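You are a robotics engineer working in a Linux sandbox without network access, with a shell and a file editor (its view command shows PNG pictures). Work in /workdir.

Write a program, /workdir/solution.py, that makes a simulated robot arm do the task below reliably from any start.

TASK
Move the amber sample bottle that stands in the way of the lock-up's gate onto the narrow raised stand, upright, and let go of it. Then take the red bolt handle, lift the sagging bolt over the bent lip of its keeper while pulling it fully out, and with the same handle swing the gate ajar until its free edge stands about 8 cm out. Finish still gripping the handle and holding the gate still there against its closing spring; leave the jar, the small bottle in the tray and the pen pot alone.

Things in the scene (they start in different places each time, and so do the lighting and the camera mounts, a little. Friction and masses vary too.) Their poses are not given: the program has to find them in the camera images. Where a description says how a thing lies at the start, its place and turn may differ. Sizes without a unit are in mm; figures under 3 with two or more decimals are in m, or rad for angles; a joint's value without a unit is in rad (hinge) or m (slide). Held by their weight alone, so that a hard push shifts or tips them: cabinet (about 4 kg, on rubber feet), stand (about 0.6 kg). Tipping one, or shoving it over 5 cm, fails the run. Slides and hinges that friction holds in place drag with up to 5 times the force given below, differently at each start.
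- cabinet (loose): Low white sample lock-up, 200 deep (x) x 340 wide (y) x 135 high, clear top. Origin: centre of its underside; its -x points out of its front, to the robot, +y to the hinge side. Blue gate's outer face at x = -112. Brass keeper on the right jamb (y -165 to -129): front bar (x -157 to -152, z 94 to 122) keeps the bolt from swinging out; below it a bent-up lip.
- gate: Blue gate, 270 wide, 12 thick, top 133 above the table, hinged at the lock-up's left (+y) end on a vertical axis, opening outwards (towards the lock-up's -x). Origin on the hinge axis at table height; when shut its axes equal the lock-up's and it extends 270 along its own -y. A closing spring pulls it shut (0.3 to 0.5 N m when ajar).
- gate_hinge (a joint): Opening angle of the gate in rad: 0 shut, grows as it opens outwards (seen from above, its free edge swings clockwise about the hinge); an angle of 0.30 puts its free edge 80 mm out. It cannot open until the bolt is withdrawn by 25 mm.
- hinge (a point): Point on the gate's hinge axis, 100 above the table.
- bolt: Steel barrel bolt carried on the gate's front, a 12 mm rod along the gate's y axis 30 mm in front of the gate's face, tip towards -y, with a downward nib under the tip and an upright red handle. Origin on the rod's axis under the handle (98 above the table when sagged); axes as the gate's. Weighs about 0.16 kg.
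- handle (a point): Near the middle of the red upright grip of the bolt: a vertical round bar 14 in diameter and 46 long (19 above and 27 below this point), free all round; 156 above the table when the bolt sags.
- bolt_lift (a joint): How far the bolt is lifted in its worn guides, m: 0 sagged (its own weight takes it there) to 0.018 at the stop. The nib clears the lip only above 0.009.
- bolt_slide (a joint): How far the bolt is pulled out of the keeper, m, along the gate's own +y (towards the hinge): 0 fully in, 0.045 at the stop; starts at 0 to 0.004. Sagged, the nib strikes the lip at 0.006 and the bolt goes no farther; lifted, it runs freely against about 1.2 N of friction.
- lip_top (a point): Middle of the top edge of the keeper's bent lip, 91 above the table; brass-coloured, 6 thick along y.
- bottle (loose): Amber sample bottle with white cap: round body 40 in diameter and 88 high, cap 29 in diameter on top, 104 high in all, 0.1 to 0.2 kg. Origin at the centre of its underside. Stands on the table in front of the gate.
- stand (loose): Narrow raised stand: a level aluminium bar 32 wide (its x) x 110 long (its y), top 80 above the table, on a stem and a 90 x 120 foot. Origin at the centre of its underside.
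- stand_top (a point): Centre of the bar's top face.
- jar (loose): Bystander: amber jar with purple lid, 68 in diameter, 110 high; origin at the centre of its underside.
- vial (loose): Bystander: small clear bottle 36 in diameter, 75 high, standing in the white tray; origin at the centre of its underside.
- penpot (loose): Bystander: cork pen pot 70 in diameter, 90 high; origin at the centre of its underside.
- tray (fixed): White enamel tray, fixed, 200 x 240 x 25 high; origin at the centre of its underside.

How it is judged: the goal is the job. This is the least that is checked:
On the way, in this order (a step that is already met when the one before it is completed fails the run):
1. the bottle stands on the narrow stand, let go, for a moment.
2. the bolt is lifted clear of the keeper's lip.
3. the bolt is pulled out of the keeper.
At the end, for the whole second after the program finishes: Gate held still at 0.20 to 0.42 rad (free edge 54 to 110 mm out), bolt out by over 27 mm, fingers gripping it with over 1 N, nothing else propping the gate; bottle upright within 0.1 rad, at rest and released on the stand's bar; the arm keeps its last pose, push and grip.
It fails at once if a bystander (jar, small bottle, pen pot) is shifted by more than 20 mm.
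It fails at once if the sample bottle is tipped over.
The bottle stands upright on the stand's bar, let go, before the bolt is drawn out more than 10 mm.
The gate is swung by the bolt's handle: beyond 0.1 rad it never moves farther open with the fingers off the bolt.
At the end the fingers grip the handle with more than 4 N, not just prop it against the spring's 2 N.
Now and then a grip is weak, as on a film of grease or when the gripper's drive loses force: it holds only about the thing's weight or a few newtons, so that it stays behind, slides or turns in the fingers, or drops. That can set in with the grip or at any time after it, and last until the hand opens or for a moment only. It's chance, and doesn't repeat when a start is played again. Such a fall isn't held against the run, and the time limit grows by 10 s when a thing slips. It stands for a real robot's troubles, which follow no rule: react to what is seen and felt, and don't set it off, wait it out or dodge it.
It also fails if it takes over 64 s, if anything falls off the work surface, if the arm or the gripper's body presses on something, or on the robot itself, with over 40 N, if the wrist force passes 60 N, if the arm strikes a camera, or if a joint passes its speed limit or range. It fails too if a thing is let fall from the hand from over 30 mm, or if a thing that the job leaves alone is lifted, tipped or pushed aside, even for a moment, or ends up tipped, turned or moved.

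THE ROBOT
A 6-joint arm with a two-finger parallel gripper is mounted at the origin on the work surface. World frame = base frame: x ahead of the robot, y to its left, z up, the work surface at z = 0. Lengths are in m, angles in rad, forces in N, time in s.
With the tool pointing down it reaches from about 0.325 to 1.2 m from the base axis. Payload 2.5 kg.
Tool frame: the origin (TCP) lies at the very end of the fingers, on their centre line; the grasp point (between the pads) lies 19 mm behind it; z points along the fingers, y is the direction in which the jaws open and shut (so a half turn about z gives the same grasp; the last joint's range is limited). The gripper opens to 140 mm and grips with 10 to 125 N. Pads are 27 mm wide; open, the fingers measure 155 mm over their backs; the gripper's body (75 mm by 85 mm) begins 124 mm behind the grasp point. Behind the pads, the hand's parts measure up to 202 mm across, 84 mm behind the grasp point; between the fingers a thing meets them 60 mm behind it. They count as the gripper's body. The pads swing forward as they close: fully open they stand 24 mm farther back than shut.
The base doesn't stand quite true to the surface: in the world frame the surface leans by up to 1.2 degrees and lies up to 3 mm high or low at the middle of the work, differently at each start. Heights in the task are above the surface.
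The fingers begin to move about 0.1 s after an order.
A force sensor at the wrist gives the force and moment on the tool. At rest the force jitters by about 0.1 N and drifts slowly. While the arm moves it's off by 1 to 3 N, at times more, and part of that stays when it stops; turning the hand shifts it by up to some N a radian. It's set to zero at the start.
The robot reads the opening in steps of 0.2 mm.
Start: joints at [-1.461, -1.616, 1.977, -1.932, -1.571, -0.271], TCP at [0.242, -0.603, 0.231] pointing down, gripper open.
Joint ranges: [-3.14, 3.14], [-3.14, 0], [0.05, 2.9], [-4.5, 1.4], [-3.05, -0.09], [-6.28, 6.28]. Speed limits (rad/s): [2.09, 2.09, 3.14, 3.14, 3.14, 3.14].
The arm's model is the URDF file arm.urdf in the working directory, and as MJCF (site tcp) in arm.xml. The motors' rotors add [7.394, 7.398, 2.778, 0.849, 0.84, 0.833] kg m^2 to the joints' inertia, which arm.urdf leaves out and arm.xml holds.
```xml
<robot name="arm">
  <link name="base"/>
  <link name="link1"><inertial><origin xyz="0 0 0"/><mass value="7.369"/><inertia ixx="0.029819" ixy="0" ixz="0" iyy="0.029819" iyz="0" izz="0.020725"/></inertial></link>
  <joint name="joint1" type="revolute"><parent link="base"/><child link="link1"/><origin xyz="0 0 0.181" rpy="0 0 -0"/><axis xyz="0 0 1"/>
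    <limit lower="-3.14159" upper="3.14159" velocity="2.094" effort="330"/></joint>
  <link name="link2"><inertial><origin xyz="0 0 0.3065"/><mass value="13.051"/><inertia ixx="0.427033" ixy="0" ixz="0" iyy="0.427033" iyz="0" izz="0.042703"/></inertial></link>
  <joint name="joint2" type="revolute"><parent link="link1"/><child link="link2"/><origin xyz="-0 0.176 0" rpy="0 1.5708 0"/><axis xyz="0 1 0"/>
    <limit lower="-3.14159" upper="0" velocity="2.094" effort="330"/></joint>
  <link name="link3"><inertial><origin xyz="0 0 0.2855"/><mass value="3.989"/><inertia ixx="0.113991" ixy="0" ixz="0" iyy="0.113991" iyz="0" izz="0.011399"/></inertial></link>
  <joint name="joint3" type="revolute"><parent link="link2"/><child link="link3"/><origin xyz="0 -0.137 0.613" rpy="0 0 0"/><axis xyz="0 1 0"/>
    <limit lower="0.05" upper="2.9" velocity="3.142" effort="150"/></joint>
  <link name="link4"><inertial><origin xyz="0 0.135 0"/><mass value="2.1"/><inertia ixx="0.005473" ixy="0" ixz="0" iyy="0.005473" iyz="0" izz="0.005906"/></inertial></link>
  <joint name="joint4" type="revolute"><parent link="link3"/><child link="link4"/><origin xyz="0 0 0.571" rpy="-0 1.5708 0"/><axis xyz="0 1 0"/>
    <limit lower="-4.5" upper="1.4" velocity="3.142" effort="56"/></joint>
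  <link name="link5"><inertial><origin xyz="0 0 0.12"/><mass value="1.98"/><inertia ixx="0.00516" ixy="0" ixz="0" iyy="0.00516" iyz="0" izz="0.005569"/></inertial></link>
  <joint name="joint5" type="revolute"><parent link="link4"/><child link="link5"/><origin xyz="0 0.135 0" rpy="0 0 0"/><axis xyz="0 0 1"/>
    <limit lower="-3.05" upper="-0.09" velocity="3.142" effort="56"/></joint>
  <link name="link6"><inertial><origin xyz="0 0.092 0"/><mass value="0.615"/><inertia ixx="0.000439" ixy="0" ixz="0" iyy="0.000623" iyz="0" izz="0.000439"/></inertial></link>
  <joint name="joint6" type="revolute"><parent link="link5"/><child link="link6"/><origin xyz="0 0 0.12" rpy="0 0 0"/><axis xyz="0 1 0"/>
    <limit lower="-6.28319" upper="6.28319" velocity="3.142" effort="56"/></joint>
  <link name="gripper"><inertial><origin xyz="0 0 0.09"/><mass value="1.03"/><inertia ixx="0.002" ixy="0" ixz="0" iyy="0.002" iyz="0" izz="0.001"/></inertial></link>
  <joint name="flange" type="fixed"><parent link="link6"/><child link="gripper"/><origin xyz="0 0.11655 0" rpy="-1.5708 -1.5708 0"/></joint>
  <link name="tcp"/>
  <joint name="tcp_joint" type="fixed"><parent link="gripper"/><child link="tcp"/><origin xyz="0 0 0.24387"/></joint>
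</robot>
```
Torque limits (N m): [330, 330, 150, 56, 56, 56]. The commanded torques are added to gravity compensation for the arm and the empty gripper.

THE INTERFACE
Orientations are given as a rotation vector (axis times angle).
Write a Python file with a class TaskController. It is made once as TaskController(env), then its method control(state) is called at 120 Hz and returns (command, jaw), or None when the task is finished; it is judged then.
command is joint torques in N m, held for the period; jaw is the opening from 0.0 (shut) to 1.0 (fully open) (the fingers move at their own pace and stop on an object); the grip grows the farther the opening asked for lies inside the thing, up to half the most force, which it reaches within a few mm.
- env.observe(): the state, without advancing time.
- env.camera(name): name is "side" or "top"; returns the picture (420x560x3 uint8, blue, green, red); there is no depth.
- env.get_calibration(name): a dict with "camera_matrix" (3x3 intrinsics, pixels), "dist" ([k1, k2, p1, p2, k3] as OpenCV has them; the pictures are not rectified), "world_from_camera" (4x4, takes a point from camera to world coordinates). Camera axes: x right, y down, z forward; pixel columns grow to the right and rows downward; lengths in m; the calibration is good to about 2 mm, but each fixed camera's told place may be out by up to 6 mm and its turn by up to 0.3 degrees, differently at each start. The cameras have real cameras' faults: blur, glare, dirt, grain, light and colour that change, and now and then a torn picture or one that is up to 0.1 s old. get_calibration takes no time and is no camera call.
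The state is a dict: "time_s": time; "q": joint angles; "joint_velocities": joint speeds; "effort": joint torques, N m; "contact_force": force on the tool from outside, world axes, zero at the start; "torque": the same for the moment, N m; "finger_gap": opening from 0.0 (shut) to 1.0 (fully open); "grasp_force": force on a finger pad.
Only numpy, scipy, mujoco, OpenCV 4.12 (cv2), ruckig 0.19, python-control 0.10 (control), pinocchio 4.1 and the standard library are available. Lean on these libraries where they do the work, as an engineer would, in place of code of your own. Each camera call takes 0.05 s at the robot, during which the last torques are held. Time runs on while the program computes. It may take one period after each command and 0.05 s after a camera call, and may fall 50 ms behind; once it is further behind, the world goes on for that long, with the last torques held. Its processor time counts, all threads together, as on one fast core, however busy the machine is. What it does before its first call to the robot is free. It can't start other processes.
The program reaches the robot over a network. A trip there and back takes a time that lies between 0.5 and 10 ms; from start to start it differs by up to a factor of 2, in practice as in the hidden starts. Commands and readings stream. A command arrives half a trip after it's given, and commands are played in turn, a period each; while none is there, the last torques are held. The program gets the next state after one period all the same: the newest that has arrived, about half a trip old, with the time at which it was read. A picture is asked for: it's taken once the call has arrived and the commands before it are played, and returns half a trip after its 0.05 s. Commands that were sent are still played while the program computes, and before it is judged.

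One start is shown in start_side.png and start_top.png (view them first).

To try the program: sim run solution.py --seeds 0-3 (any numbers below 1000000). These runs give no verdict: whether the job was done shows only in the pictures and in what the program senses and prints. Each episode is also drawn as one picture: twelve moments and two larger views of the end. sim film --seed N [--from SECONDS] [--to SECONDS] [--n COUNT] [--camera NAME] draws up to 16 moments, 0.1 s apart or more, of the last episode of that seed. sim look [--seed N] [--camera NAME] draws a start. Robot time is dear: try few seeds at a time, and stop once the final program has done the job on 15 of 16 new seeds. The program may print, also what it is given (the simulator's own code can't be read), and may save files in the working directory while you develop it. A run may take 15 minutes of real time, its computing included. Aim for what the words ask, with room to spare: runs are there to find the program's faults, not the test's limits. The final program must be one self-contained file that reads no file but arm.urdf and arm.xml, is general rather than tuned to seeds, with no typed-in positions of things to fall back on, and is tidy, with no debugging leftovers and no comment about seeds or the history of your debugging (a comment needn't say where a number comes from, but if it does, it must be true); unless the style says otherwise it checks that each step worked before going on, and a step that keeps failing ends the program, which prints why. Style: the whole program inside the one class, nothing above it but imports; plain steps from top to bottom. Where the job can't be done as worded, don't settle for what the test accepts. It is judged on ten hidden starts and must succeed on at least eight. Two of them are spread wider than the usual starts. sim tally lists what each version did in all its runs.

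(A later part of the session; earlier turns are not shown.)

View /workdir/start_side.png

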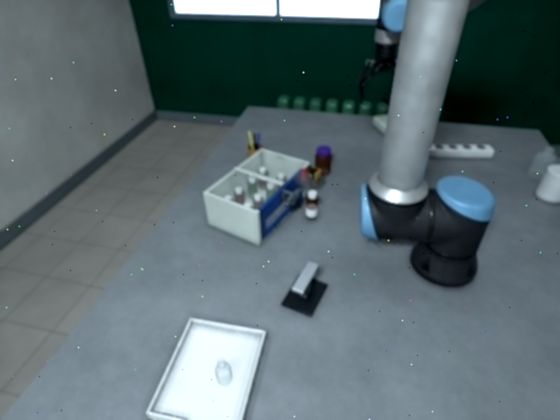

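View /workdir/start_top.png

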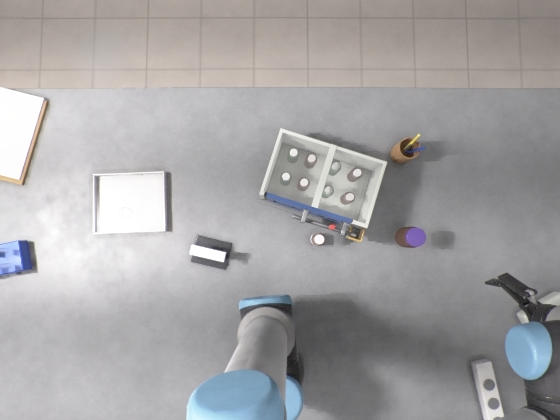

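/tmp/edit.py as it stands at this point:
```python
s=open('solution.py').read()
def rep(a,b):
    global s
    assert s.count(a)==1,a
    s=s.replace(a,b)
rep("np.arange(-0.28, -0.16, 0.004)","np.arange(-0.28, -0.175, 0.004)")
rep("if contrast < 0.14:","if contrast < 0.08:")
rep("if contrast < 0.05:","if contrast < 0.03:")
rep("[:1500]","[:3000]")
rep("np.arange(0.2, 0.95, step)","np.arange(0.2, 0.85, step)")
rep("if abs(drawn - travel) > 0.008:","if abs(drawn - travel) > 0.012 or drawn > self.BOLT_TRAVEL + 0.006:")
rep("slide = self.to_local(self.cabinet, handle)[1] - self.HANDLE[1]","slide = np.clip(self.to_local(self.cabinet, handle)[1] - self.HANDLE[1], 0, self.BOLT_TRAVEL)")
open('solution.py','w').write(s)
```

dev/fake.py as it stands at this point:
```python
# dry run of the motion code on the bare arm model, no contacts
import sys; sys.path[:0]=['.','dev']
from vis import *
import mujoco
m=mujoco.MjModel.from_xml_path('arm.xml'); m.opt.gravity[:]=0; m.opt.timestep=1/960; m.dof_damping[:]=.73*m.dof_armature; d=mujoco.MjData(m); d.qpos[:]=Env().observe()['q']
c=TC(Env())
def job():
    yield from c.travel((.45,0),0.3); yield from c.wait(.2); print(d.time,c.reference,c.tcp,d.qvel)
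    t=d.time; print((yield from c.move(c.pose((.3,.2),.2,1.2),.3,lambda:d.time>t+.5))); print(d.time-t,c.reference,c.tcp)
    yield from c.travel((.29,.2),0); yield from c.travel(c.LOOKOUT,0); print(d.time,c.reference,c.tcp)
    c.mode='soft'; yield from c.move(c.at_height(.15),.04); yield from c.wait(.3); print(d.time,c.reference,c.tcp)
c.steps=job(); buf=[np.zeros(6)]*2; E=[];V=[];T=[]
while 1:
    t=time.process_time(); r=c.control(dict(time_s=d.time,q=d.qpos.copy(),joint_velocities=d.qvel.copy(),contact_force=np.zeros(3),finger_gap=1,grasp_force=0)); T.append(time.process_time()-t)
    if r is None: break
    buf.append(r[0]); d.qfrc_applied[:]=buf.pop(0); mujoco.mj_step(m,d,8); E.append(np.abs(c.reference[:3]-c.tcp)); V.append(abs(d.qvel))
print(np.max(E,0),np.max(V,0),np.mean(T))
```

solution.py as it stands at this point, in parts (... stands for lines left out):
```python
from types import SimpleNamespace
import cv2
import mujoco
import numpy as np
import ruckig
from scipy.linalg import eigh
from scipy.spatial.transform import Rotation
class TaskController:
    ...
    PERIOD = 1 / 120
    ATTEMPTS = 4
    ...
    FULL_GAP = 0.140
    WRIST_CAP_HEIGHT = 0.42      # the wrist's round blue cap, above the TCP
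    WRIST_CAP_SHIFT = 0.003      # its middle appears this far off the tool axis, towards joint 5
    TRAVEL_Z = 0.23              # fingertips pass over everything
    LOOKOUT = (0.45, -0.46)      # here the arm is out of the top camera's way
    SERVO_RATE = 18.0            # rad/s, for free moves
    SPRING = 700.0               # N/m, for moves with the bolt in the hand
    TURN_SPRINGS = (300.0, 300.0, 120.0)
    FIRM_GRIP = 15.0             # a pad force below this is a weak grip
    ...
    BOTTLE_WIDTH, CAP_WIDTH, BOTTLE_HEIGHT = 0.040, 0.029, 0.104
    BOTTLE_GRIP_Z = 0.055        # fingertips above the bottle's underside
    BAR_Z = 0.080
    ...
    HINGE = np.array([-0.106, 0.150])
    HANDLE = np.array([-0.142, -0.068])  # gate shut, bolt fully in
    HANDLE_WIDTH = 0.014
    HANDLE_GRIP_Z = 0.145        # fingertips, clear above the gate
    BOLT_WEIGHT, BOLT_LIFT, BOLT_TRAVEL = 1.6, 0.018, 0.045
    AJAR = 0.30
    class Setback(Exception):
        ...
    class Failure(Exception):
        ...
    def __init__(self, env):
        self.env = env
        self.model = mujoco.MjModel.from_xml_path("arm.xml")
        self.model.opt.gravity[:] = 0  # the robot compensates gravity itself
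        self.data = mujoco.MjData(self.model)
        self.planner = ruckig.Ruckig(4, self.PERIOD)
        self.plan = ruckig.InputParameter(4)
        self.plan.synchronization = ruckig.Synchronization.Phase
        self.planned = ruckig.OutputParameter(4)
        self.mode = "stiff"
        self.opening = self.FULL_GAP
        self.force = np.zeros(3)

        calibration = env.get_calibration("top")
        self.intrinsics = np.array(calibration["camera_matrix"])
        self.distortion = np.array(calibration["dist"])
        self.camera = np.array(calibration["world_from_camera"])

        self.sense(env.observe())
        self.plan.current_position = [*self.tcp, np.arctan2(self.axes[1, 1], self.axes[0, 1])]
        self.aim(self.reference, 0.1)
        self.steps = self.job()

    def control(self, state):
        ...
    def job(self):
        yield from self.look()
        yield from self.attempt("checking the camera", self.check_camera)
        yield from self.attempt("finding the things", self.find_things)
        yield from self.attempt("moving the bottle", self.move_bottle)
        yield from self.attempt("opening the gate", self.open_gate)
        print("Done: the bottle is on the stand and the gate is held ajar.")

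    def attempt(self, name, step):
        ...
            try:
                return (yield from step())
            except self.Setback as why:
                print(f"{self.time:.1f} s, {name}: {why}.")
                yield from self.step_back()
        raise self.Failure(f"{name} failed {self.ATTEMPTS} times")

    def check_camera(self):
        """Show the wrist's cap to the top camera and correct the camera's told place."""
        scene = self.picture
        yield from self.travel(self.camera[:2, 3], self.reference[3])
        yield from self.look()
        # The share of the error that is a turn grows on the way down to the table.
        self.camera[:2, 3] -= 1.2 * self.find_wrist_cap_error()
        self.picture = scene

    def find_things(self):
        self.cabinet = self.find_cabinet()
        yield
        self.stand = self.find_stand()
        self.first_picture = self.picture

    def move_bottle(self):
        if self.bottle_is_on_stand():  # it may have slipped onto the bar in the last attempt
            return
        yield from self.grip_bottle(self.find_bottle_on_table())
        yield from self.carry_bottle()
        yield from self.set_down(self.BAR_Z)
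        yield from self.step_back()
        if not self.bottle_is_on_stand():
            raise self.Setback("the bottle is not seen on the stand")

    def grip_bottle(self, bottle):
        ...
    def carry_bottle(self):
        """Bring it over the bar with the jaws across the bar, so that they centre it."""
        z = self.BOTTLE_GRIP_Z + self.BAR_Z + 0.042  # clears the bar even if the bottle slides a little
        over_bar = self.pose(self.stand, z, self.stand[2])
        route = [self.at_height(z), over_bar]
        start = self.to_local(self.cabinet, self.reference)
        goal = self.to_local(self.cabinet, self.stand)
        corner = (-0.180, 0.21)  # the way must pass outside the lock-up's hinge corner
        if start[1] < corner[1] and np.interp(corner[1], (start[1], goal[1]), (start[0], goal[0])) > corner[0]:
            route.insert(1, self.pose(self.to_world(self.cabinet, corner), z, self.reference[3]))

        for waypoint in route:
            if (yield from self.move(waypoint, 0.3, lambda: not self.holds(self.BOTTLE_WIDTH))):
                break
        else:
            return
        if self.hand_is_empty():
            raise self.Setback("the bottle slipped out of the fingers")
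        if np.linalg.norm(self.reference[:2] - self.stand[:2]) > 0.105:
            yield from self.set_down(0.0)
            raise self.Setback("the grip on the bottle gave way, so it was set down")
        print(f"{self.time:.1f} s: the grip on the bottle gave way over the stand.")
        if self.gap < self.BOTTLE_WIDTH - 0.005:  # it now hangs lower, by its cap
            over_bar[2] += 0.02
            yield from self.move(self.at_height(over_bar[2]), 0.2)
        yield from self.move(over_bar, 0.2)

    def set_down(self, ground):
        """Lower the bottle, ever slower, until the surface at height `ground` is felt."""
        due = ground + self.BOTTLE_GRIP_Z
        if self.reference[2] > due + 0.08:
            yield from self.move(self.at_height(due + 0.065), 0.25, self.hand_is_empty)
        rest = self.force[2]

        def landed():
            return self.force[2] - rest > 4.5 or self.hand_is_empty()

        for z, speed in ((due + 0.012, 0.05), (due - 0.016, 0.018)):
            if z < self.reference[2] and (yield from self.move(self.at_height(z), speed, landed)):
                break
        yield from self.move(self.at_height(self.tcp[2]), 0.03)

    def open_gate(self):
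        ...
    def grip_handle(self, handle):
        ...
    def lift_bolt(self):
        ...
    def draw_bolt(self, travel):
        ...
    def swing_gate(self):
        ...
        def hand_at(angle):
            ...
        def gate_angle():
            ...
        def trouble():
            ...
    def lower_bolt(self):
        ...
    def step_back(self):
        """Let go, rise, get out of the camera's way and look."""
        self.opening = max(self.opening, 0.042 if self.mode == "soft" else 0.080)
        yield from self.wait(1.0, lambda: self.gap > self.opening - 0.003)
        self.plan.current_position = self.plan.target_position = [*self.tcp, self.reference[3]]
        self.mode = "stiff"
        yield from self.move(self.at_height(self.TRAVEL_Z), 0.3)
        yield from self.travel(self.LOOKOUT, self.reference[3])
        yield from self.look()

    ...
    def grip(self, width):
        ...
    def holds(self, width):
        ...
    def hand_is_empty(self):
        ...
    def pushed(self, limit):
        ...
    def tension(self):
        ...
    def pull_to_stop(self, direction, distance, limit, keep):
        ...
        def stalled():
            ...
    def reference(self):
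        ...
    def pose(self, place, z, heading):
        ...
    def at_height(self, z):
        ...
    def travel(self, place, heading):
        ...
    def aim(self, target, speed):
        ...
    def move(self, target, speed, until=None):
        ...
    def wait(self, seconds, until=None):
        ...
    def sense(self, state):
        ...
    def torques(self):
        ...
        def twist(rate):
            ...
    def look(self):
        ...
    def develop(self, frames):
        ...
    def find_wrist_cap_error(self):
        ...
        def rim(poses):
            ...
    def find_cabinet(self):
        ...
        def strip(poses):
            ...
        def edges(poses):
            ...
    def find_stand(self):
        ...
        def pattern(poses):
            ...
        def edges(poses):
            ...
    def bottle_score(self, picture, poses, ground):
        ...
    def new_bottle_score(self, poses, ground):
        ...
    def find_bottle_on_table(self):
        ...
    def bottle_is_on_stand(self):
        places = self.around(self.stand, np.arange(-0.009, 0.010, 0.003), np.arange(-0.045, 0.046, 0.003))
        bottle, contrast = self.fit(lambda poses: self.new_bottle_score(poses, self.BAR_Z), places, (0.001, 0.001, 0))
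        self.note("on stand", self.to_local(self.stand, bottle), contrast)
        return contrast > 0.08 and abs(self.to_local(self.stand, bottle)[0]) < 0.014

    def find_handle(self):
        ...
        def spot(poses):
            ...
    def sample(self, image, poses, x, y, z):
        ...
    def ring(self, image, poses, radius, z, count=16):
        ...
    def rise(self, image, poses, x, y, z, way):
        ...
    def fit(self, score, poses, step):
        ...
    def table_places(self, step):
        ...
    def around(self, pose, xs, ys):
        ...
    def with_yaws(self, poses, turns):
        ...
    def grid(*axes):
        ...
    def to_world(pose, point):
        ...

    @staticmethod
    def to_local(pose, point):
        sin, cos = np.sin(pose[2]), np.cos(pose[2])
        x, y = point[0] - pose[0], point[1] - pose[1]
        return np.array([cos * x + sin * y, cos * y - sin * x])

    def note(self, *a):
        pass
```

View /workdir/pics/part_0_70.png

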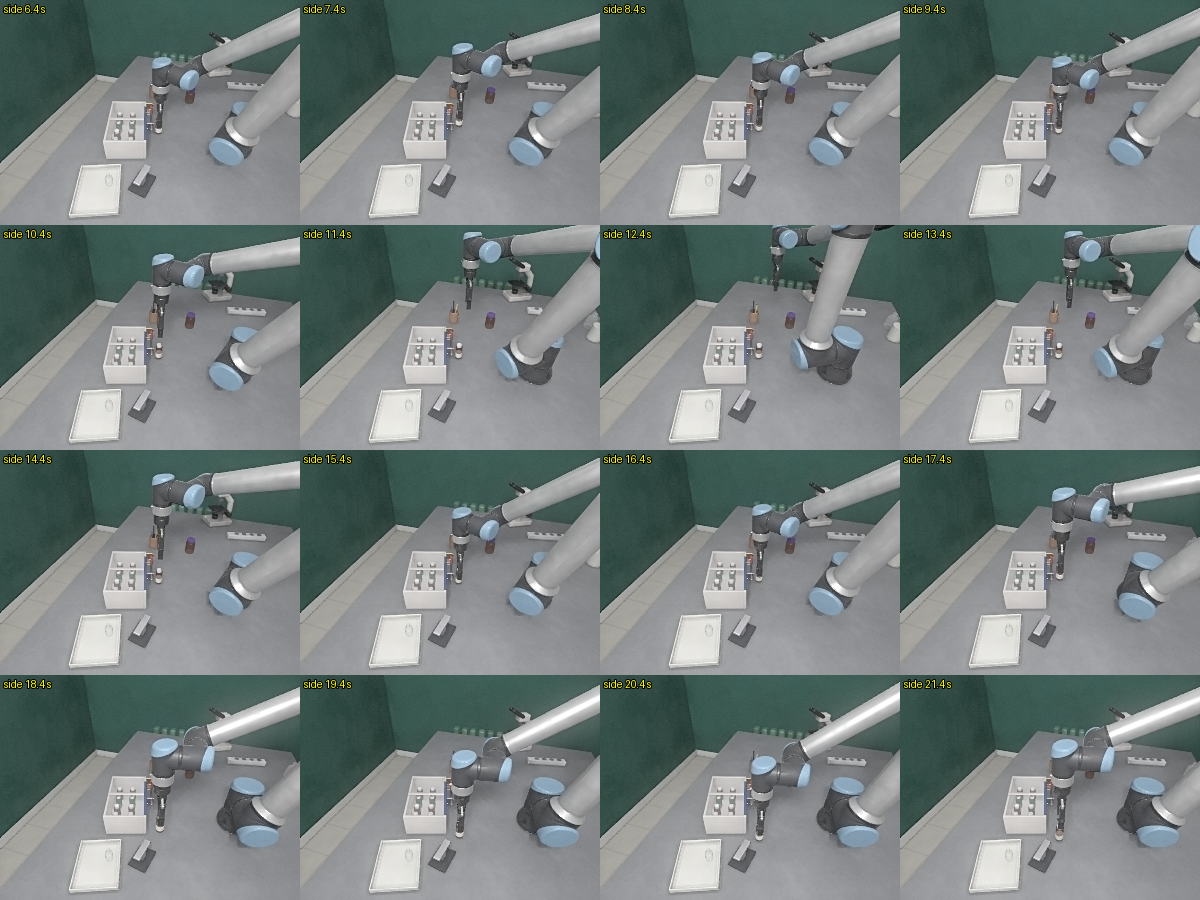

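```bash
cd /workdir; cp solution.py dev/with_notes.py; cat > /tmp/edit.py <<'E'
import re
s=open('solution.py').read()
def rep(a,b):
    global s
    assert s.count(a)==1,a
    s=s.replace(a,b)
s=re.sub(r"\n +self\.note\(.*\)(?=\n)","",s)
rep('''

    def note(self, *a):
        pass
''','\n')
rep('''        yield from self.attempt("checking the camera", self.check_camera)
        yield from self.attempt("finding the things", self.find_things)
''','''        yield from self.attempt("surveying the scene", self.survey)
''')
a=s.index("    def check_camera("); b=s.index("    def move_bottle(")
s=s[:a]+'''    def survey(self):
        """Correct the top camera's told place against the wrist, then find the things."""
        self.first_picture = self.picture
        yield from self.travel(self.camera[:2, 3], self.reference[3])
        yield from self.look()
        # The share of the error that is a turn grows on the way down to the table.
        self.camera[:2, 3] -= 1.2 * self.find_wrist_cap_error()
        self.picture = self.first_picture
        self.cabinet = self.find_cabinet()
        self.stand = self.find_stand()

'''+s[b:]
rep('''        """Lower the bottle, ever slower, until the surface at height `ground` is felt."""''',
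    '''        """Lower the bottle until it is felt to land, which is due at height `ground`."""''')
rep("((due + 0.012, 0.05), (due - 0.016, 0.018))","((due + 0.012, 0.05), (self.BOTTLE_GRIP_Z - 0.016, 0.018))")
rep('''        self.mode = "stiff"
        self.opening = self.FULL_GAP
        self.force = np.zeros(3)
''','''        self.mode = "stiff"  # or "soft" or "idle", see torques()
        self.opening = self.FULL_GAP
        self.force = np.zeros(3)
        self.picture = self.first_picture = self.cabinet = self.stand = None
''')
rep('''        if self.bottle_is_on_stand():  # it may have slipped onto the bar in the last attempt
''','''        if self.bottle_is_on_stand():  # an earlier attempt may have left it there
''')
rep('''        return contrast > 0.08 and abs(self.to_local(self.stand, bottle)[0]) < 0.014
''','''        off_centre = abs(self.to_local(self.stand, bottle)[0])
        if contrast < 0.08 or off_centre > 0.014:
            return False
        print(f"The bottle stands {1000 * off_centre:.0f} mm from the bar's centre line.")
        return True
''')
rep('''        for waypoint in route:
            if (yield from self.move(waypoint, 0.3, lambda: not self.holds(self.BOTTLE_WIDTH))):
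                break
        else:
            return
        if self.hand_is_empty():
''','''        for waypoint in route:
            if (yield from self.move(waypoint, 0.3, lambda: not self.holds(self.BOTTLE_WIDTH))):
                yield from self.rescue_bottle(over_bar)
                return

    def rescue_bottle(self, over_bar):
        """After a slip, make for the nearest surface: the table, or the bar if it is close."""
        if self.hand_is_empty():
''')
rep('''        if self.gap < self.BOTTLE_WIDTH - 0.005:  # it now hangs lower, by its cap
            over_bar[2] += 0.02
''','''        if self.gap < self.CAP_WIDTH + 0.003:  # it now hangs lower, by its cap
            over_bar = over_bar + (0, 0, 0.02, 0)
''')
open('solution.py','w').write(s)
E
python /tmp/edit.py; cat solution.py; awk 'length>120' solution.py; python dev/fake.py | tail -1
```

```text
from types import SimpleNamespace

import cv2
import mujoco
import numpy as np
import ruckig
from scipy.linalg import eigh
from scipy.spatial.transform import Rotation


class TaskController:
    """Moves the bottle onto the stand, draws the bolt and holds the gate ajar.

    The steps are generators that yield once per control period. The hand always
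    points down, so its pose is (x, y, z, heading of the line the jaws move on).
    The pose of a thing is (x, y, yaw). Units are m, rad, N and s.
    """

    PERIOD = 1 / 120
    ATTEMPTS = 4

    # Robot
    FULL_GAP = 0.140
    WRIST_CAP_HEIGHT = 0.42      # the wrist's round blue cap, above the TCP
    WRIST_CAP_SHIFT = 0.003      # its middle appears this far off the tool axis, towards joint 5
    TRAVEL_Z = 0.23              # fingertips pass over everything
    LOOKOUT = (0.45, -0.46)      # here the arm is out of the top camera's way
    SERVO_RATE = 18.0            # rad/s, for free moves
    SPRING = 700.0               # N/m, for moves with the bolt in the hand
    TURN_SPRINGS = (300.0, 300.0, 120.0)
    FIRM_GRIP = 15.0             # a pad force below this is a weak grip

    # Bottle and stand
    BOTTLE_WIDTH, CAP_WIDTH, BOTTLE_HEIGHT = 0.040, 0.029, 0.104
    BOTTLE_GRIP_Z = 0.055        # fingertips above the bottle's underside
    BAR_Z = 0.080

    # Lock-up, with places in its own frame
    HINGE = np.array([-0.106, 0.150])
    HANDLE = np.array([-0.142, -0.068])  # gate shut, bolt fully in
    HANDLE_WIDTH = 0.014
    HANDLE_GRIP_Z = 0.145        # fingertips, clear above the gate
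    BOLT_WEIGHT, BOLT_LIFT, BOLT_TRAVEL = 1.6, 0.018, 0.045
    AJAR = 0.30

    class Setback(Exception):
        """A step did not work and may be tried again."""

    class Failure(Exception):
        """The job cannot go on."""

    def __init__(self, env):
        self.env = env
        self.model = mujoco.MjModel.from_xml_path("arm.xml")
        self.model.opt.gravity[:] = 0  # the robot compensates gravity itself
        self.data = mujoco.MjData(self.model)
        self.planner = ruckig.Ruckig(4, self.PERIOD)
        self.plan = ruckig.InputParameter(4)
        self.plan.synchronization = ruckig.Synchronization.Phase
        self.planned = ruckig.OutputParameter(4)
        self.mode = "stiff"  # or "soft" or "idle", see torques()
        self.opening = self.FULL_GAP
        self.force = np.zeros(3)
        self.picture = self.first_picture = self.cabinet = self.stand = None

        calibration = env.get_calibration("top")
        self.intrinsics = np.array(calibration["camera_matrix"])
        self.distortion = np.array(calibration["dist"])
        self.camera = np.array(calibration["world_from_camera"])

        self.sense(env.observe())
        self.plan.current_position = [*self.tcp, np.arctan2(self.axes[1, 1], self.axes[0, 1])]
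        self.aim(self.reference, 0.1)
        self.steps = self.job()

    def control(self, state):
        self.sense(state)
        try:
            next(self.steps)
        except StopIteration:
            return None
        except self.Failure as why:
            print(f"Stopped: {why}.")
            return None
        return self.torques(), self.opening / self.FULL_GAP

    # ------------------------------------------------------------------- the job

    def job(self):
        yield from self.look()
        yield from self.attempt("surveying the scene", self.survey)
        yield from self.attempt("moving the bottle", self.move_bottle)
        yield from self.attempt("opening the gate", self.open_gate)
        print("Done: the bottle is on the stand and the gate is held ajar.")

    def attempt(self, name, step):
        """Do a step; after a setback let go, look afresh and do it again."""
        for _ in range(self.ATTEMPTS):
            try:
                return (yield from step())
            except self.Setback as why:
                print(f"{self.time:.1f} s, {name}: {why}.")
                yield from self.step_back()
        raise self.Failure(f"{name} failed {self.ATTEMPTS} times")

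    def survey(self):
        """Correct the top camera's told place against the wrist, then find the things."""
        self.first_picture = self.picture
        yield from self.travel(self.camera[:2, 3], self.reference[3])
        yield from self.look()
        # The share of the error that is a turn grows on the way down to the table.
        self.camera[:2, 3] -= 1.2 * self.find_wrist_cap_error()
        self.picture = self.first_picture
        self.cabinet = self.find_cabinet()
        self.stand = self.find_stand()

    def move_bottle(self):
        if self.bottle_is_on_stand():  # an earlier attempt may have left it there
            return
        yield from self.grip_bottle(self.find_bottle_on_table())
        yield from self.carry_bottle()
        yield from self.set_down(self.BAR_Z)
        yield from self.step_back()
        if not self.bottle_is_on_stand():
            raise self.Setback("the bottle is not seen on the stand")

    def grip_bottle(self, bottle):
        """The jaws close along the gate, or along the stand if a slip left the bottle there."""
        heading = self.cabinet[2] + np.pi / 2
        x, y = self.to_local(self.stand, bottle)
        y -= np.clip(y, -0.055, 0.055)
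        if np.hypot(x, y) < 0.08:
            heading = self.stand[2] + np.arctan2(y, x) + np.pi / 2
        self.opening = 0.080
        yield from self.travel(bottle, heading)
        if (yield from self.move(self.at_height(self.BOTTLE_GRIP_Z), 0.2, self.pushed(10))):
            raise self.Setback("the fingers met something on the way down to the bottle")
        yield from self.grip(self.BOTTLE_WIDTH)

    def carry_bottle(self):
        """Bring it over the bar with the jaws across the bar, so that they centre it."""
        z = self.BOTTLE_GRIP_Z + self.BAR_Z + 0.042  # clears the bar even if the bottle slides a little
        over_bar = self.pose(self.stand, z, self.stand[2])
        route = [self.at_height(z), over_bar]
        start = self.to_local(self.cabinet, self.reference)
        goal = self.to_local(self.cabinet, self.stand)
        corner = (-0.180, 0.21)  # the way must pass outside the lock-up's hinge corner
        if start[1] < corner[1] and np.interp(corner[1], (start[1], goal[1]), (start[0], goal[0])) > corner[0]:
            route.insert(1, self.pose(self.to_world(self.cabinet, corner), z, self.reference[3]))

        for waypoint in route:
            if (yield from self.move(waypoint, 0.3, lambda: not self.holds(self.BOTTLE_WIDTH))):
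                yield from self.rescue_bottle(over_bar)
                return

    def rescue_bottle(self, over_bar):
        """After a slip, make for the nearest surface: the table, or the bar if it is close."""
        if self.hand_is_empty():
            raise self.Setback("the bottle slipped out of the fingers")
        if np.linalg.norm(self.reference[:2] - self.stand[:2]) > 0.105:
            yield from self.set_down(0.0)
            raise self.Setback("the grip on the bottle gave way, so it was set down")
        print(f"{self.time:.1f} s: the grip on the bottle gave way over the stand.")
        if self.gap < self.CAP_WIDTH + 0.003:  # it now hangs lower, by its cap
            over_bar = over_bar + (0, 0, 0.02, 0)
            yield from self.move(self.at_height(over_bar[2]), 0.2)
        yield from self.move(over_bar, 0.2)

    def set_down(self, ground):
        """Lower the bottle until it is felt to land, which is due at height `ground`."""
        due = ground + self.BOTTLE_GRIP_Z
        if self.reference[2] > due + 0.08:
            yield from self.move(self.at_height(due + 0.065), 0.25, self.hand_is_empty)
        rest = self.force[2]

        def landed():
            return self.force[2] - rest > 4.5 or self.hand_is_empty()

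        for z, speed in ((due + 0.012, 0.05), (self.BOTTLE_GRIP_Z - 0.016, 0.018)):
            if z < self.reference[2] and (yield from self.move(self.at_height(z), speed, landed)):
                break
        yield from self.move(self.at_height(self.tcp[2]), 0.03)

    def open_gate(self):
        self.cabinet = self.find_cabinet()
        handle = self.find_handle()
        slide = np.clip(self.to_local(self.cabinet, handle)[1] - self.HANDLE[1], 0, self.BOLT_TRAVEL)
        yield from self.grip_handle(handle)
        try:
            yield from self.lift_bolt()
            yield from self.draw_bolt(self.BOLT_TRAVEL - slide)
            yield from self.swing_gate()
        except self.Setback:
            yield from self.lower_bolt()
            raise

    def grip_handle(self, handle):
        """The jaws close square to the gate, so that a pad bears the gate's spring."""
        self.opening = 0.042
        yield from self.travel(handle, self.cabinet[2])
        if (yield from self.move(self.at_height(self.HANDLE_GRIP_Z), 0.1, self.pushed(10))):
            raise self.Setback("the fingers met something on the way down to the handle")
        self.mode = "soft"
        yield from self.grip(self.HANDLE_WIDTH)
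        yield from self.move(np.array([*self.tcp, self.reference[3]]), 0.03)

    def lift_bolt(self):
        """Lift it to its upper stop and keep it lightly there."""
        up, weight = np.array([0, 0, 1]), self.BOLT_WEIGHT
        lift = yield from self.pull_to_stop(up, self.BOLT_LIFT, limit=weight + 3.0, keep=weight + 1.5)
        # It has only half as far to go if an earlier attempt left the nib on the lip.
        if not 0.005 < lift < self.BOLT_LIFT + 0.005:
            raise self.Setback(f"the hand rose {1000 * lift:.0f} mm to the bolt's upper stop")

    def draw_bolt(self, travel):
        """Pull it along the gate to its outer stop, which must come where it is due."""
        along = np.array([-np.sin(self.cabinet[2]), np.cos(self.cabinet[2]), 0])
        drawn = yield from self.pull_to_stop(along, travel, limit=8.5, keep=1.0)
        if abs(drawn - travel) > 0.012 or drawn > self.BOLT_TRAVEL + 0.006:
            raise self.Setback(f"the bolt stopped after {1000 * drawn:.0f} of {1000 * travel:.0f} mm")

    def swing_gate(self):
        """Turn the hand about the hinge, then check that the gate stays ajar in a firm grip."""
        lever = self.HANDLE + (0, self.BOLT_TRAVEL) - self.HINGE
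        hinge = self.to_world((*self.tcp[:2], self.cabinet[2]), -lever)
        shut = self.at_height(self.tcp[2] - 0.004)  # with the bolt off its upper stop
        blocked = self.pushed(14)

        def hand_at(angle):
            return np.array([*self.to_world((*hinge, -angle), shut[:2] - hinge), shut[2], shut[3] - angle])

        def gate_angle():
            x, y = self.to_local((*hinge, self.cabinet[2] + np.arctan2(lever[1], lever[0])), self.tcp)
            return -np.arctan2(y, x)

        def trouble():
            return blocked() or not self.holds(self.HANDLE_WIDTH)

        stopped = yield from self.move(hand_at(self.AJAR), 0.04, trouble)
        stopped = stopped or (yield from self.wait(0.3, trouble))
        lag = np.clip(self.AJAR - gate_angle(), 0, 0.08)  # the gate's spring holds the soft hand back
        stopped = stopped or (yield from self.move(hand_at(self.AJAR + lag), 0.02, trouble))
        stopped = stopped or (yield from self.wait(0.6, trouble))
        reached = gate_angle()
        if stopped or abs(reached - self.AJAR) > 0.04:
            why = "the gate stuck" if self.holds(self.HANDLE_WIDTH) else "the grip on the handle gave way"
            if self.gap > self.HANDLE_WIDTH / 2:
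                yield from self.move(hand_at(0), 0.06)
            raise self.Setback(f"{why} at {reached:.2f} rad")
        print(f"The gate stands at {reached:.2f} rad; the pads press with {self.pad_force:.0f} N.")

    def lower_bolt(self):
        if self.gap > self.HANDLE_WIDTH / 2:
            yield from self.move(self.at_height(self.HANDLE_GRIP_Z), 0.04, lambda: self.tension()[2] < -2)

    def step_back(self):
        """Let go, rise, get out of the camera's way and look."""
        self.opening = max(self.opening, 0.042 if self.mode == "soft" else 0.080)
        yield from self.wait(1.0, lambda: self.gap > self.opening - 0.003)
        self.plan.current_position = self.plan.target_position = [*self.tcp, self.reference[3]]
        self.mode = "stiff"
        yield from self.move(self.at_height(self.TRAVEL_Z), 0.3)
        yield from self.travel(self.LOOKOUT, self.reference[3])
        yield from self.look()

    # ------------------------------------------------------------ hand and touch

    def grip(self, width):
        """Close gently until the pads touch, then squeeze; take a weak grip anew."""
        for _ in range(2):
            while self.opening > width - 0.008:
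                self.opening -= (0.2 if self.opening > width + 0.016 else 0.05) * self.PERIOD
                yield
            self.opening = 0.0
            yield from self.wait(0.3)
            if self.holds(width):
                return
            print(f"{self.time:.1f} s: poor grip ({1000 * self.gap:.0f} mm, {self.pad_force:.0f} N), opening again.")
            self.opening = width + 0.028
            yield from self.wait(0.4)
        raise self.Setback("no firm grip")

    def holds(self, width):
        return -0.007 < self.gap - width < 0.004 and self.pad_force > self.FIRM_GRIP

    def hand_is_empty(self):
        return self.gap < self.CAP_WIDTH - 0.008

    def pushed(self, limit):
        """A test for the wrist force having changed by more than `limit` from now."""
        rest = self.force
        return lambda: np.linalg.norm(self.force - rest) > limit

    def tension(self):
        """The force with which the soft hand pulls."""
        return self.SPRING * (self.reference[:3] - self.tcp)

    def pull_to_stop(self, direction, distance, limit, keep):
        """Pull the handle until it resists with `limit`, ease off to `keep`, return how far it came."""
        start, origin = self.reference, self.tcp
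        start[:3] += direction * (direction @ (origin - start[:3]))
        line = np.append(direction, 0)

        def stalled():
            return self.tension() @ direction > limit or not self.holds(self.HANDLE_WIDTH)

        stopped = False
        if distance > 0.017:  # run most of the way, which also shows the drag
            stopped = yield from self.move(start + line * (distance - 0.002), 0.03, stalled)
            limit = min(limit, self.tension() @ direction + 2.5)
        if not stopped:
            stopped = yield from self.move(start + line * (distance + 0.010 + limit / self.SPRING), 0.012, stalled)
        moved = direction @ (self.tcp - origin)
        yield from self.move(start + line * (moved + keep / self.SPRING), 0.05)
        if not (stopped and self.holds(self.HANDLE_WIDTH)):
            raise self.Setback("the handle slipped in the fingers")
        return moved

    # -------------------------------------------------------------------- motion

    @property
    def reference(self):
        return np.array(self.plan.current_position)
< truncated lines 324-326 >
...gs that the last joint allows."""
        turn = (heading - self.reference[3] + np.pi / 2) % np.pi - np.pi / 2
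        if abs(self.data.qpos[5] - turn) > 4.2:
            turn -= np.pi * np.sign(turn)
        return np.array([place[0], place[1], z, self.reference[3] + turn])

    def at_height(self, z):
        x, y, _, heading = self.reference
        return np.array([x, y, z, heading])

    def travel(self, place, heading):
        """Go to above a place, bending the way outwards if it would pass close to the base."""
        goal = self.pose(place, self.TRAVEL_Z, heading)
        way = np.linspace(self.reference, goal, 21)
        radii = np.hypot(way[:, 0], way[:, 1])
        if radii.min() < min(0.36, radii[0], radii[-1]):
            bend = way[radii.argmin()]
            bend[:2] *= 0.42 / radii.min()
            yield from self.move(bend, 0.45)
        yield from self.move(goal, 0.45)

    def aim(self, target, speed):
        acceleration = min(1.5, 0.3 + 3 * speed)
        self.plan.control_interface = ruckig.ControlInterface.Position
        self.plan.target_position = list(target)
        self.plan.max_velocity = [speed] * 3 + [1.4]
        self.plan.max_acceleration = [acceleration] * 3 + [5.0]
        self.plan.max_jerk = [12 * acceleration] * 3 + [40.0]

    def move(self, target, speed, until=None):
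        """Go straight to a pose; brake and return True if the test `until` fires first."""
        self.aim(target, speed)
        while np.abs(self.reference - target).max() > 1e-7:
            if until and until():
                self.plan.control_interface = ruckig.ControlInterface.Velocity
                while np.abs(self.plan.current_velocity).max() > 1e-7:
                    yield
                self.aim(self.reference, speed)
                return True
            yield
        return False

    def wait(self, seconds, until=None):
        for _ in range(round(seconds / self.PERIOD)):
            if until and until():
                return True
            yield
        return False

    def sense(self, state):
        self.time = state["time_s"]
        self.gap = state["finger_gap"] * self.FULL_GAP
        self.pad_force = state["grasp_force"]
        self.force = self.force + 0.35 * (np.asarray(state["contact_force"]) - self.force)
        self.data.qpos[:] = state["q"]
        self.data.qvel[:] = state["joint_velocities"]
        mujoco.mj_forward(self.model, self.data)
        self.tcp = self.data.site("tcp").xpos.copy()
        self.axes = self.data.site("tcp").xmat.reshape(3, 3).copy()

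    def torques(self):
        """Advance the plan and follow it, stiffly by computed torque or softly on a spring."""
        pose, velocity = self.reference, self.plan.current_velocity
        self.planner.update(self.plan, self.planned)
        self.planned.pass_to_input(self.plan)
        if self.mode == "idle":
            return np.zeros(6)

        model, data, hand = self.model, self.data, self.model.body("gripper").id
        jacobian, jacobian_rate, inertia = np.zeros((3, 6, 6))
        mujoco.mj_jac(model, data, jacobian[:3], jacobian[3:], self.tcp, hand)
        mujoco.mj_jacDot(model, data, jacobian_rate[:3], jacobian_rate[3:], self.tcp, hand)
        mujoco.mj_fullM(model, data, inertia)

        def twist(rate):
            return np.array([*rate[:3], 0, 0, rate[3]])

        sin, cos = np.sin(pose[3]), np.cos(pose[3])
        wanted_axes = np.array([[-sin, cos, 0], [cos, sin, 0], [0, 0, -1]])
        error = np.r_[pose[:3] - self.tcp, Rotation.from_matrix(wanted_axes @ self.axes.T).as_rotvec()]
        acceleration = twist(self.plan.current_acceleration) - jacobian_rate @ data.qvel
        joint_error, joint_speed, joint_acceleration = np.linalg.solve(
            jacobian, np.c_[error, twist(velocity), acceleration]).T

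        if self.mode == "soft":
            stiffness = (jacobian.T * [*[self.SPRING] * 3, *self.TURN_SPRINGS]) @ jacobian
        else:
            stiffness = inertia * self.SERVO_RATE ** 2
        squared_rates, modes = eigh(stiffness, inertia)
        damping = inertia @ (modes * 1.6 * np.sqrt(squared_rates)) @ modes.T @ inertia
        return (inertia @ joint_acceleration + data.qfrc_bias
                + stiffness @ joint_error + damping @ (joint_speed - data.qvel))

    # -------------------------------------------------------------------- vision

    def look(self):
        """Stand still and take a picture with the top camera."""
        yield from self.wait(0.2)
        self.mode = "idle"  # torques are held during camera calls, so hold none
        yield from self.wait(0.05)
        self.picture = self.develop([self.env.camera("top") for _ in range(5)])
        yield
        self.mode = "stiff"

    def develop(self, frames):
        """Lightness, blueness and redness of the frames' median, which drops grain and tears."""
        image = np.sort(frames, axis=0)[len(frames) // 2]
        image = cv2.undistort(image, self.intrinsics, self.distortion).astype(np.float32)
        grey = np.median(image[::4, ::4].reshape(-1, 3), axis=0)
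        blue, green, red = cv2.split(np.log(image / grey + 0.15))
        return SimpleNamespace(light=(blue + green + red) / 3, blue=blue - red, red=red - (green + blue) / 2)

    def find_wrist_cap_error(self):
        """Where the wrist's cap appears, less where it is."""
        inwards = -self.data.joint("joint5").xaxis
        cap = self.tcp - self.WRIST_CAP_HEIGHT * self.axes[:, 2] + self.WRIST_CAP_SHIFT * inwards

        def rim(poses):
            inside, outside = (self.ring(self.picture.blue, poses, r, cap[2], 48) for r in (0.0434, 0.0474))
            return np.tanh(3 * (inside - outside)).mean(1)

        reach = np.arange(-0.016, 0.017, 0.002)
        seen, contrast = self.fit(rim, self.around((*cap[:2], 0), reach, reach), (0.001, 0.001, 0))
        if contrast < 0.1:
            raise self.Setback("the wrist's cap is not seen")
        return seen[:2] - cap[:2]

    def find_cabinet(self):
        """Find the blue gate, then fit the edges of the gate and of the white rim."""
        blue, light, z = self.picture.blue, self.picture.light, 0.134
        span = np.linspace(-0.13, 0.13, 14)

        def strip(poses):
            gate, behind, ahead = (self.sample(blue, poses, x, span, z) for x in (0, 0.025, -0.035))
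            return np.tanh(2 * (gate - np.maximum(behind, ahead))).mean(1)

        def edges(poses):
            face, depth = np.linspace(-0.110, -0.103, 4), np.linspace(-0.085, 0.085, 16)
            lines = [(blue, -0.100, np.linspace(-0.11, 0.14, 32), (-1, 0)),
                     (blue, face, -0.120, (0, 1)), (blue, face, 0.150, (0, -1)),
                     (light, depth, 0.170, (0, -1)), (light, depth, -0.170, (0, 1)),
                     (light, depth, 0.010, (0, -1)), (light, depth, -0.010, (0, 1)),
                     (light, 0.100, np.linspace(-0.15, 0.15, 16), (-1, 0))]
            return sum(np.tanh(2 * self.rise(image, poses, x, y, z, way)).sum(1) for image, x, y, way in lines)

        places = self.table_places(0.007)
        places = places[np.argsort(-self.sample(blue, places, 0, 0, z)[:, 0])[:800]]
        gate, contrast = self.fit(strip, self.with_yaws(places, np.arange(-1.3, 1.3, 0.05)), (0.004, 0.004, 0.015))
        if contrast < 0.2:
            raise self.Setback("the gate is not seen")
        centres = self.around(gate, np.arange(0.094, 0.119, 0.003), np.arange(-0.045, 0.016, 0.003))
        return self.fit(edges, self.with_yaws(centres, np.arange(-0.045, 0.05, 0.015)), (0.0015, 0.0015, 0.008))[0]

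    def find_stand(self):
        """Find a bar that is brighter than the foot on both its sides, then fit their edges."""
        light, bar_z, foot_z = self.picture.light, self.BAR_Z, 0.008
        span = np.linspace(-0.033, 0.033, 7)

        def pattern(poses):
            bar = np.min([self.sample(light, poses, x, span, bar_z) for x in (-0.009, 0, 0.009)], 0)
            foot = np.max([self.sample(light, poses, x, span, bar_z) for x in (-0.030, -0.022, 0.022, 0.030)], 0)
            return np.sort(bar - foot)[:, :5].mean(1)

        def edges(poses):
            length, width = np.linspace(-0.05, 0.05, 20), np.linspace(-0.012, 0.012, 6)
            return sum(np.tanh(self.rise(light, poses, *line)).sum(1) for side in (-1, 1) for line in (
                (0.016 * side, length, bar_z, (-side, 0)),
                (width, 0.055 * side, bar_z, (0, -side)),
                (np.array([-0.036, -0.028, 0.028, 0.036]), 0.060 * side, foot_z, (0, side))))

        places = self.table_places(0.006)
        x, y = self.to_local(self.cabinet, places.T)
        places = places[(np.abs(x + 0.02) > 0.17) | (np.abs(y) > 0.21)]  # not on the lock-up
        surround = np.sort(self.ring(light, places, 0.028, bar_z))[:, 7]
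        middle = self.ring(light, places, 0.008, bar_z, 6).min(1)
        places = places[np.argsort(surround - middle)[:3000]]
        stand, contrast = self.fit(pattern, self.with_yaws(places, np.arange(-1.57, 1.57, 0.13)), (0.002, 0.002, 0.03))
        if contrast < 0.03:
            raise self.Setback("the stand is not seen")
        centres = self.around(stand, np.arange(-0.012, 0.013, 0.003), np.arange(-0.045, 0.046, 0.003))
        return self.fit(edges, self.with_yaws(centres, np.arange(-0.3, 0.31, 0.05)), (0.0015, 0.0015, 0.02))[0]

    def bottle_score(self, picture, poses, ground):
        """How well a white cap on an amber body fits, for a bottle standing at height `ground`."""
        top = ground + self.BOTTLE_HEIGHT
        cap = self.ring(picture.light, poses, 0.0115, top) - self.ring(picture.light, poses, 0.0175, top - 0.008)
        body = self.ring(picture.red, poses, 0.0175, top - 0.020) - self.ring(picture.red, poses, 0.007, top)
        return np.sort(cap)[:, :10].mean(1) + 2 * np.sort(body)[:, 6:].mean(1)

    def new_bottle_score(self, poses, ground):
        """The same, less what looked like a bottle there in the first picture."""
        now, before = (self.bottle_score(picture, poses, ground) for picture in (self.picture, self.first_picture))
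        return now - np.maximum(before, 0)

    def find_bottle_on_table(self):
        """It is in front of the gate or, after a slip, on the way from there to the stand."""
        in_front = self.around(self.cabinet, np.arange(-0.28, -0.175, 0.004), np.arange(-0.14, 0.14, 0.004))
        ends = np.array([(-0.2, 0), self.to_local(self.cabinet, self.stand)])
        on_way = self.around(self.cabinet, *(np.arange(min(v) - 0.08, max(v) + 0.08, 0.004) for v in ends.T))
        step = (0.0015, 0.0015, 0)
        bottle, contrast = max(self.fit(lambda poses: self.bottle_score(self.picture, poses, 0), in_front, step),
                               self.fit(lambda poses: self.new_bottle_score(poses, 0), on_way, step),
                               key=lambda found: found[1])
        if contrast < 0.08:
            raise self.Setback("no upright bottle is seen on the table")
        return bottle[:2]

    def bottle_is_on_stand(self):
        places = self.around(self.stand, np.arange(-0.009, 0.010, 0.003), np.arange(-0.045, 0.046, 0.003))
        bottle, contrast = self.fit(lambda poses: self.new_bottle_score(poses, self.BAR_Z), places, (0.001, 0.001, 0))
        off_centre = abs(self.to_local(self.stand, bottle)[0])
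        if contrast < 0.08 or off_centre > 0.014:
            return False
        print(f"The bottle stands {1000 * off_centre:.0f} mm from the bar's centre line.")
        return True

    def find_handle(self):
        """The red spot on the line along which the bolt slides."""
        def spot(poses):
            middle, outside = (self.ring(self.picture.red, poses, r, 0.173).mean(1) for r in (0.004, 0.013))
            return middle - outside

        x, y = self.HANDLE
        places = self.around(self.cabinet, x + np.arange(-0.008, 0.009, 0.002), y + np.arange(-0.008, 0.054, 0.002))
        handle, contrast = self.fit(spot, places, (0.001, 0.001, 0))
        if contrast < 0.06:
            raise self.Setback("the handle is not seen")
        return handle[:2]

    # ------------------------------------------------- fitting shapes to a picture

    def sample(self, image, poses, x, y, z):
        """The image's values at the points (x, y, z) of a thing, a row for each trial pose."""
        points = [np.ravel(v).astype(np.float32) for v in np.broadcast_arrays(x, y)]
        x, y = self.to_world(poses.T[:, :, None].astype(np.float32), points)
        projection = (self.intrinsics @ np.linalg.inv(self.camera)[:3]).tolist()
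        u, v, w = (a * x + b * y + (c * float(z) + d) for a, b, c, d in projection)
        return cv2.remap(image, u / w, v / w, cv2.INTER_LINEAR, borderMode=cv2.BORDER_REPLICATE)

    def ring(self, image, poses, radius, z, count=16):
        angles = np.arange(count) * 2 * np.pi / count
        return self.sample(image, poses, radius * np.cos(angles), radius * np.sin(angles), z)

    def rise(self, image, poses, x, y, z, way):
        """How much the image rises across an edge, in the direction `way`."""
        dx, dy = 0.0025 * np.array(way)
        return self.sample(image, poses, x + dx, y + dy, z) - self.sample(image, poses, x - dx, y - dy, z)

    def fit(self, score, poses, step):
        """The best of the trial poses, refined on ever finer grids, and its score."""
        offsets = self.grid(*[s * np.arange(-3, 4) if s else [0] for s in step])
        for scale in (1, 0.5, 0.2, 0.08, 0):
            scores = np.concatenate([score(poses[i:i + 10000]) for i in range(0, len(poses), 10000)])
            best = poses[scores.argmax()]
            poses = best + scale * offsets
        return best, scores.max()

    def table_places(self, step):
        """Trial poses all over the part of the table ahead that the arm can work on."""
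        places = self.grid(np.arange(0.2, 0.85, step), np.arange(-0.6, 0.7, step), [0])
        return places[np.hypot(places[:, 0], places[:, 1]) > 0.31]

    def around(self, pose, xs, ys):
        """Trial poses on a grid in the frame of `pose`."""
        x, y = self.to_world(pose, self.grid(xs, ys).T)
        return np.c_[x, y, np.full_like(x, pose[2])]

    def with_yaws(self, poses, turns):
        return (poses[:, None] + self.grid([0], [0], turns)).reshape(-1, 3)

    @staticmethod
    def grid(*axes):
        return np.stack(np.meshgrid(*axes, indexing="ij"), -1).reshape(-1, len(axes))

    @staticmethod
    def to_world(pose, point):
        sin, cos = np.sin(pose[2]), np.cos(pose[2])
        return np.array([pose[0] + cos * point[0] - sin * point[1], pose[1] + sin * point[0] + cos * point[1]])

    @staticmethod
    def to_local(pose, point):
        sin, cos = np.sin(pose[2]), np.cos(pose[2])
        x, y = point[0] - pose[0], point[1] - pose[1]
        return np.array([cos * x + sin * y, cos * y - sin * x])
[0.0033 0.0044 0.0008] [1.1667 0.6077 0.505  0.3401 0.0024 1.5591] 0.00013569301816443834
```

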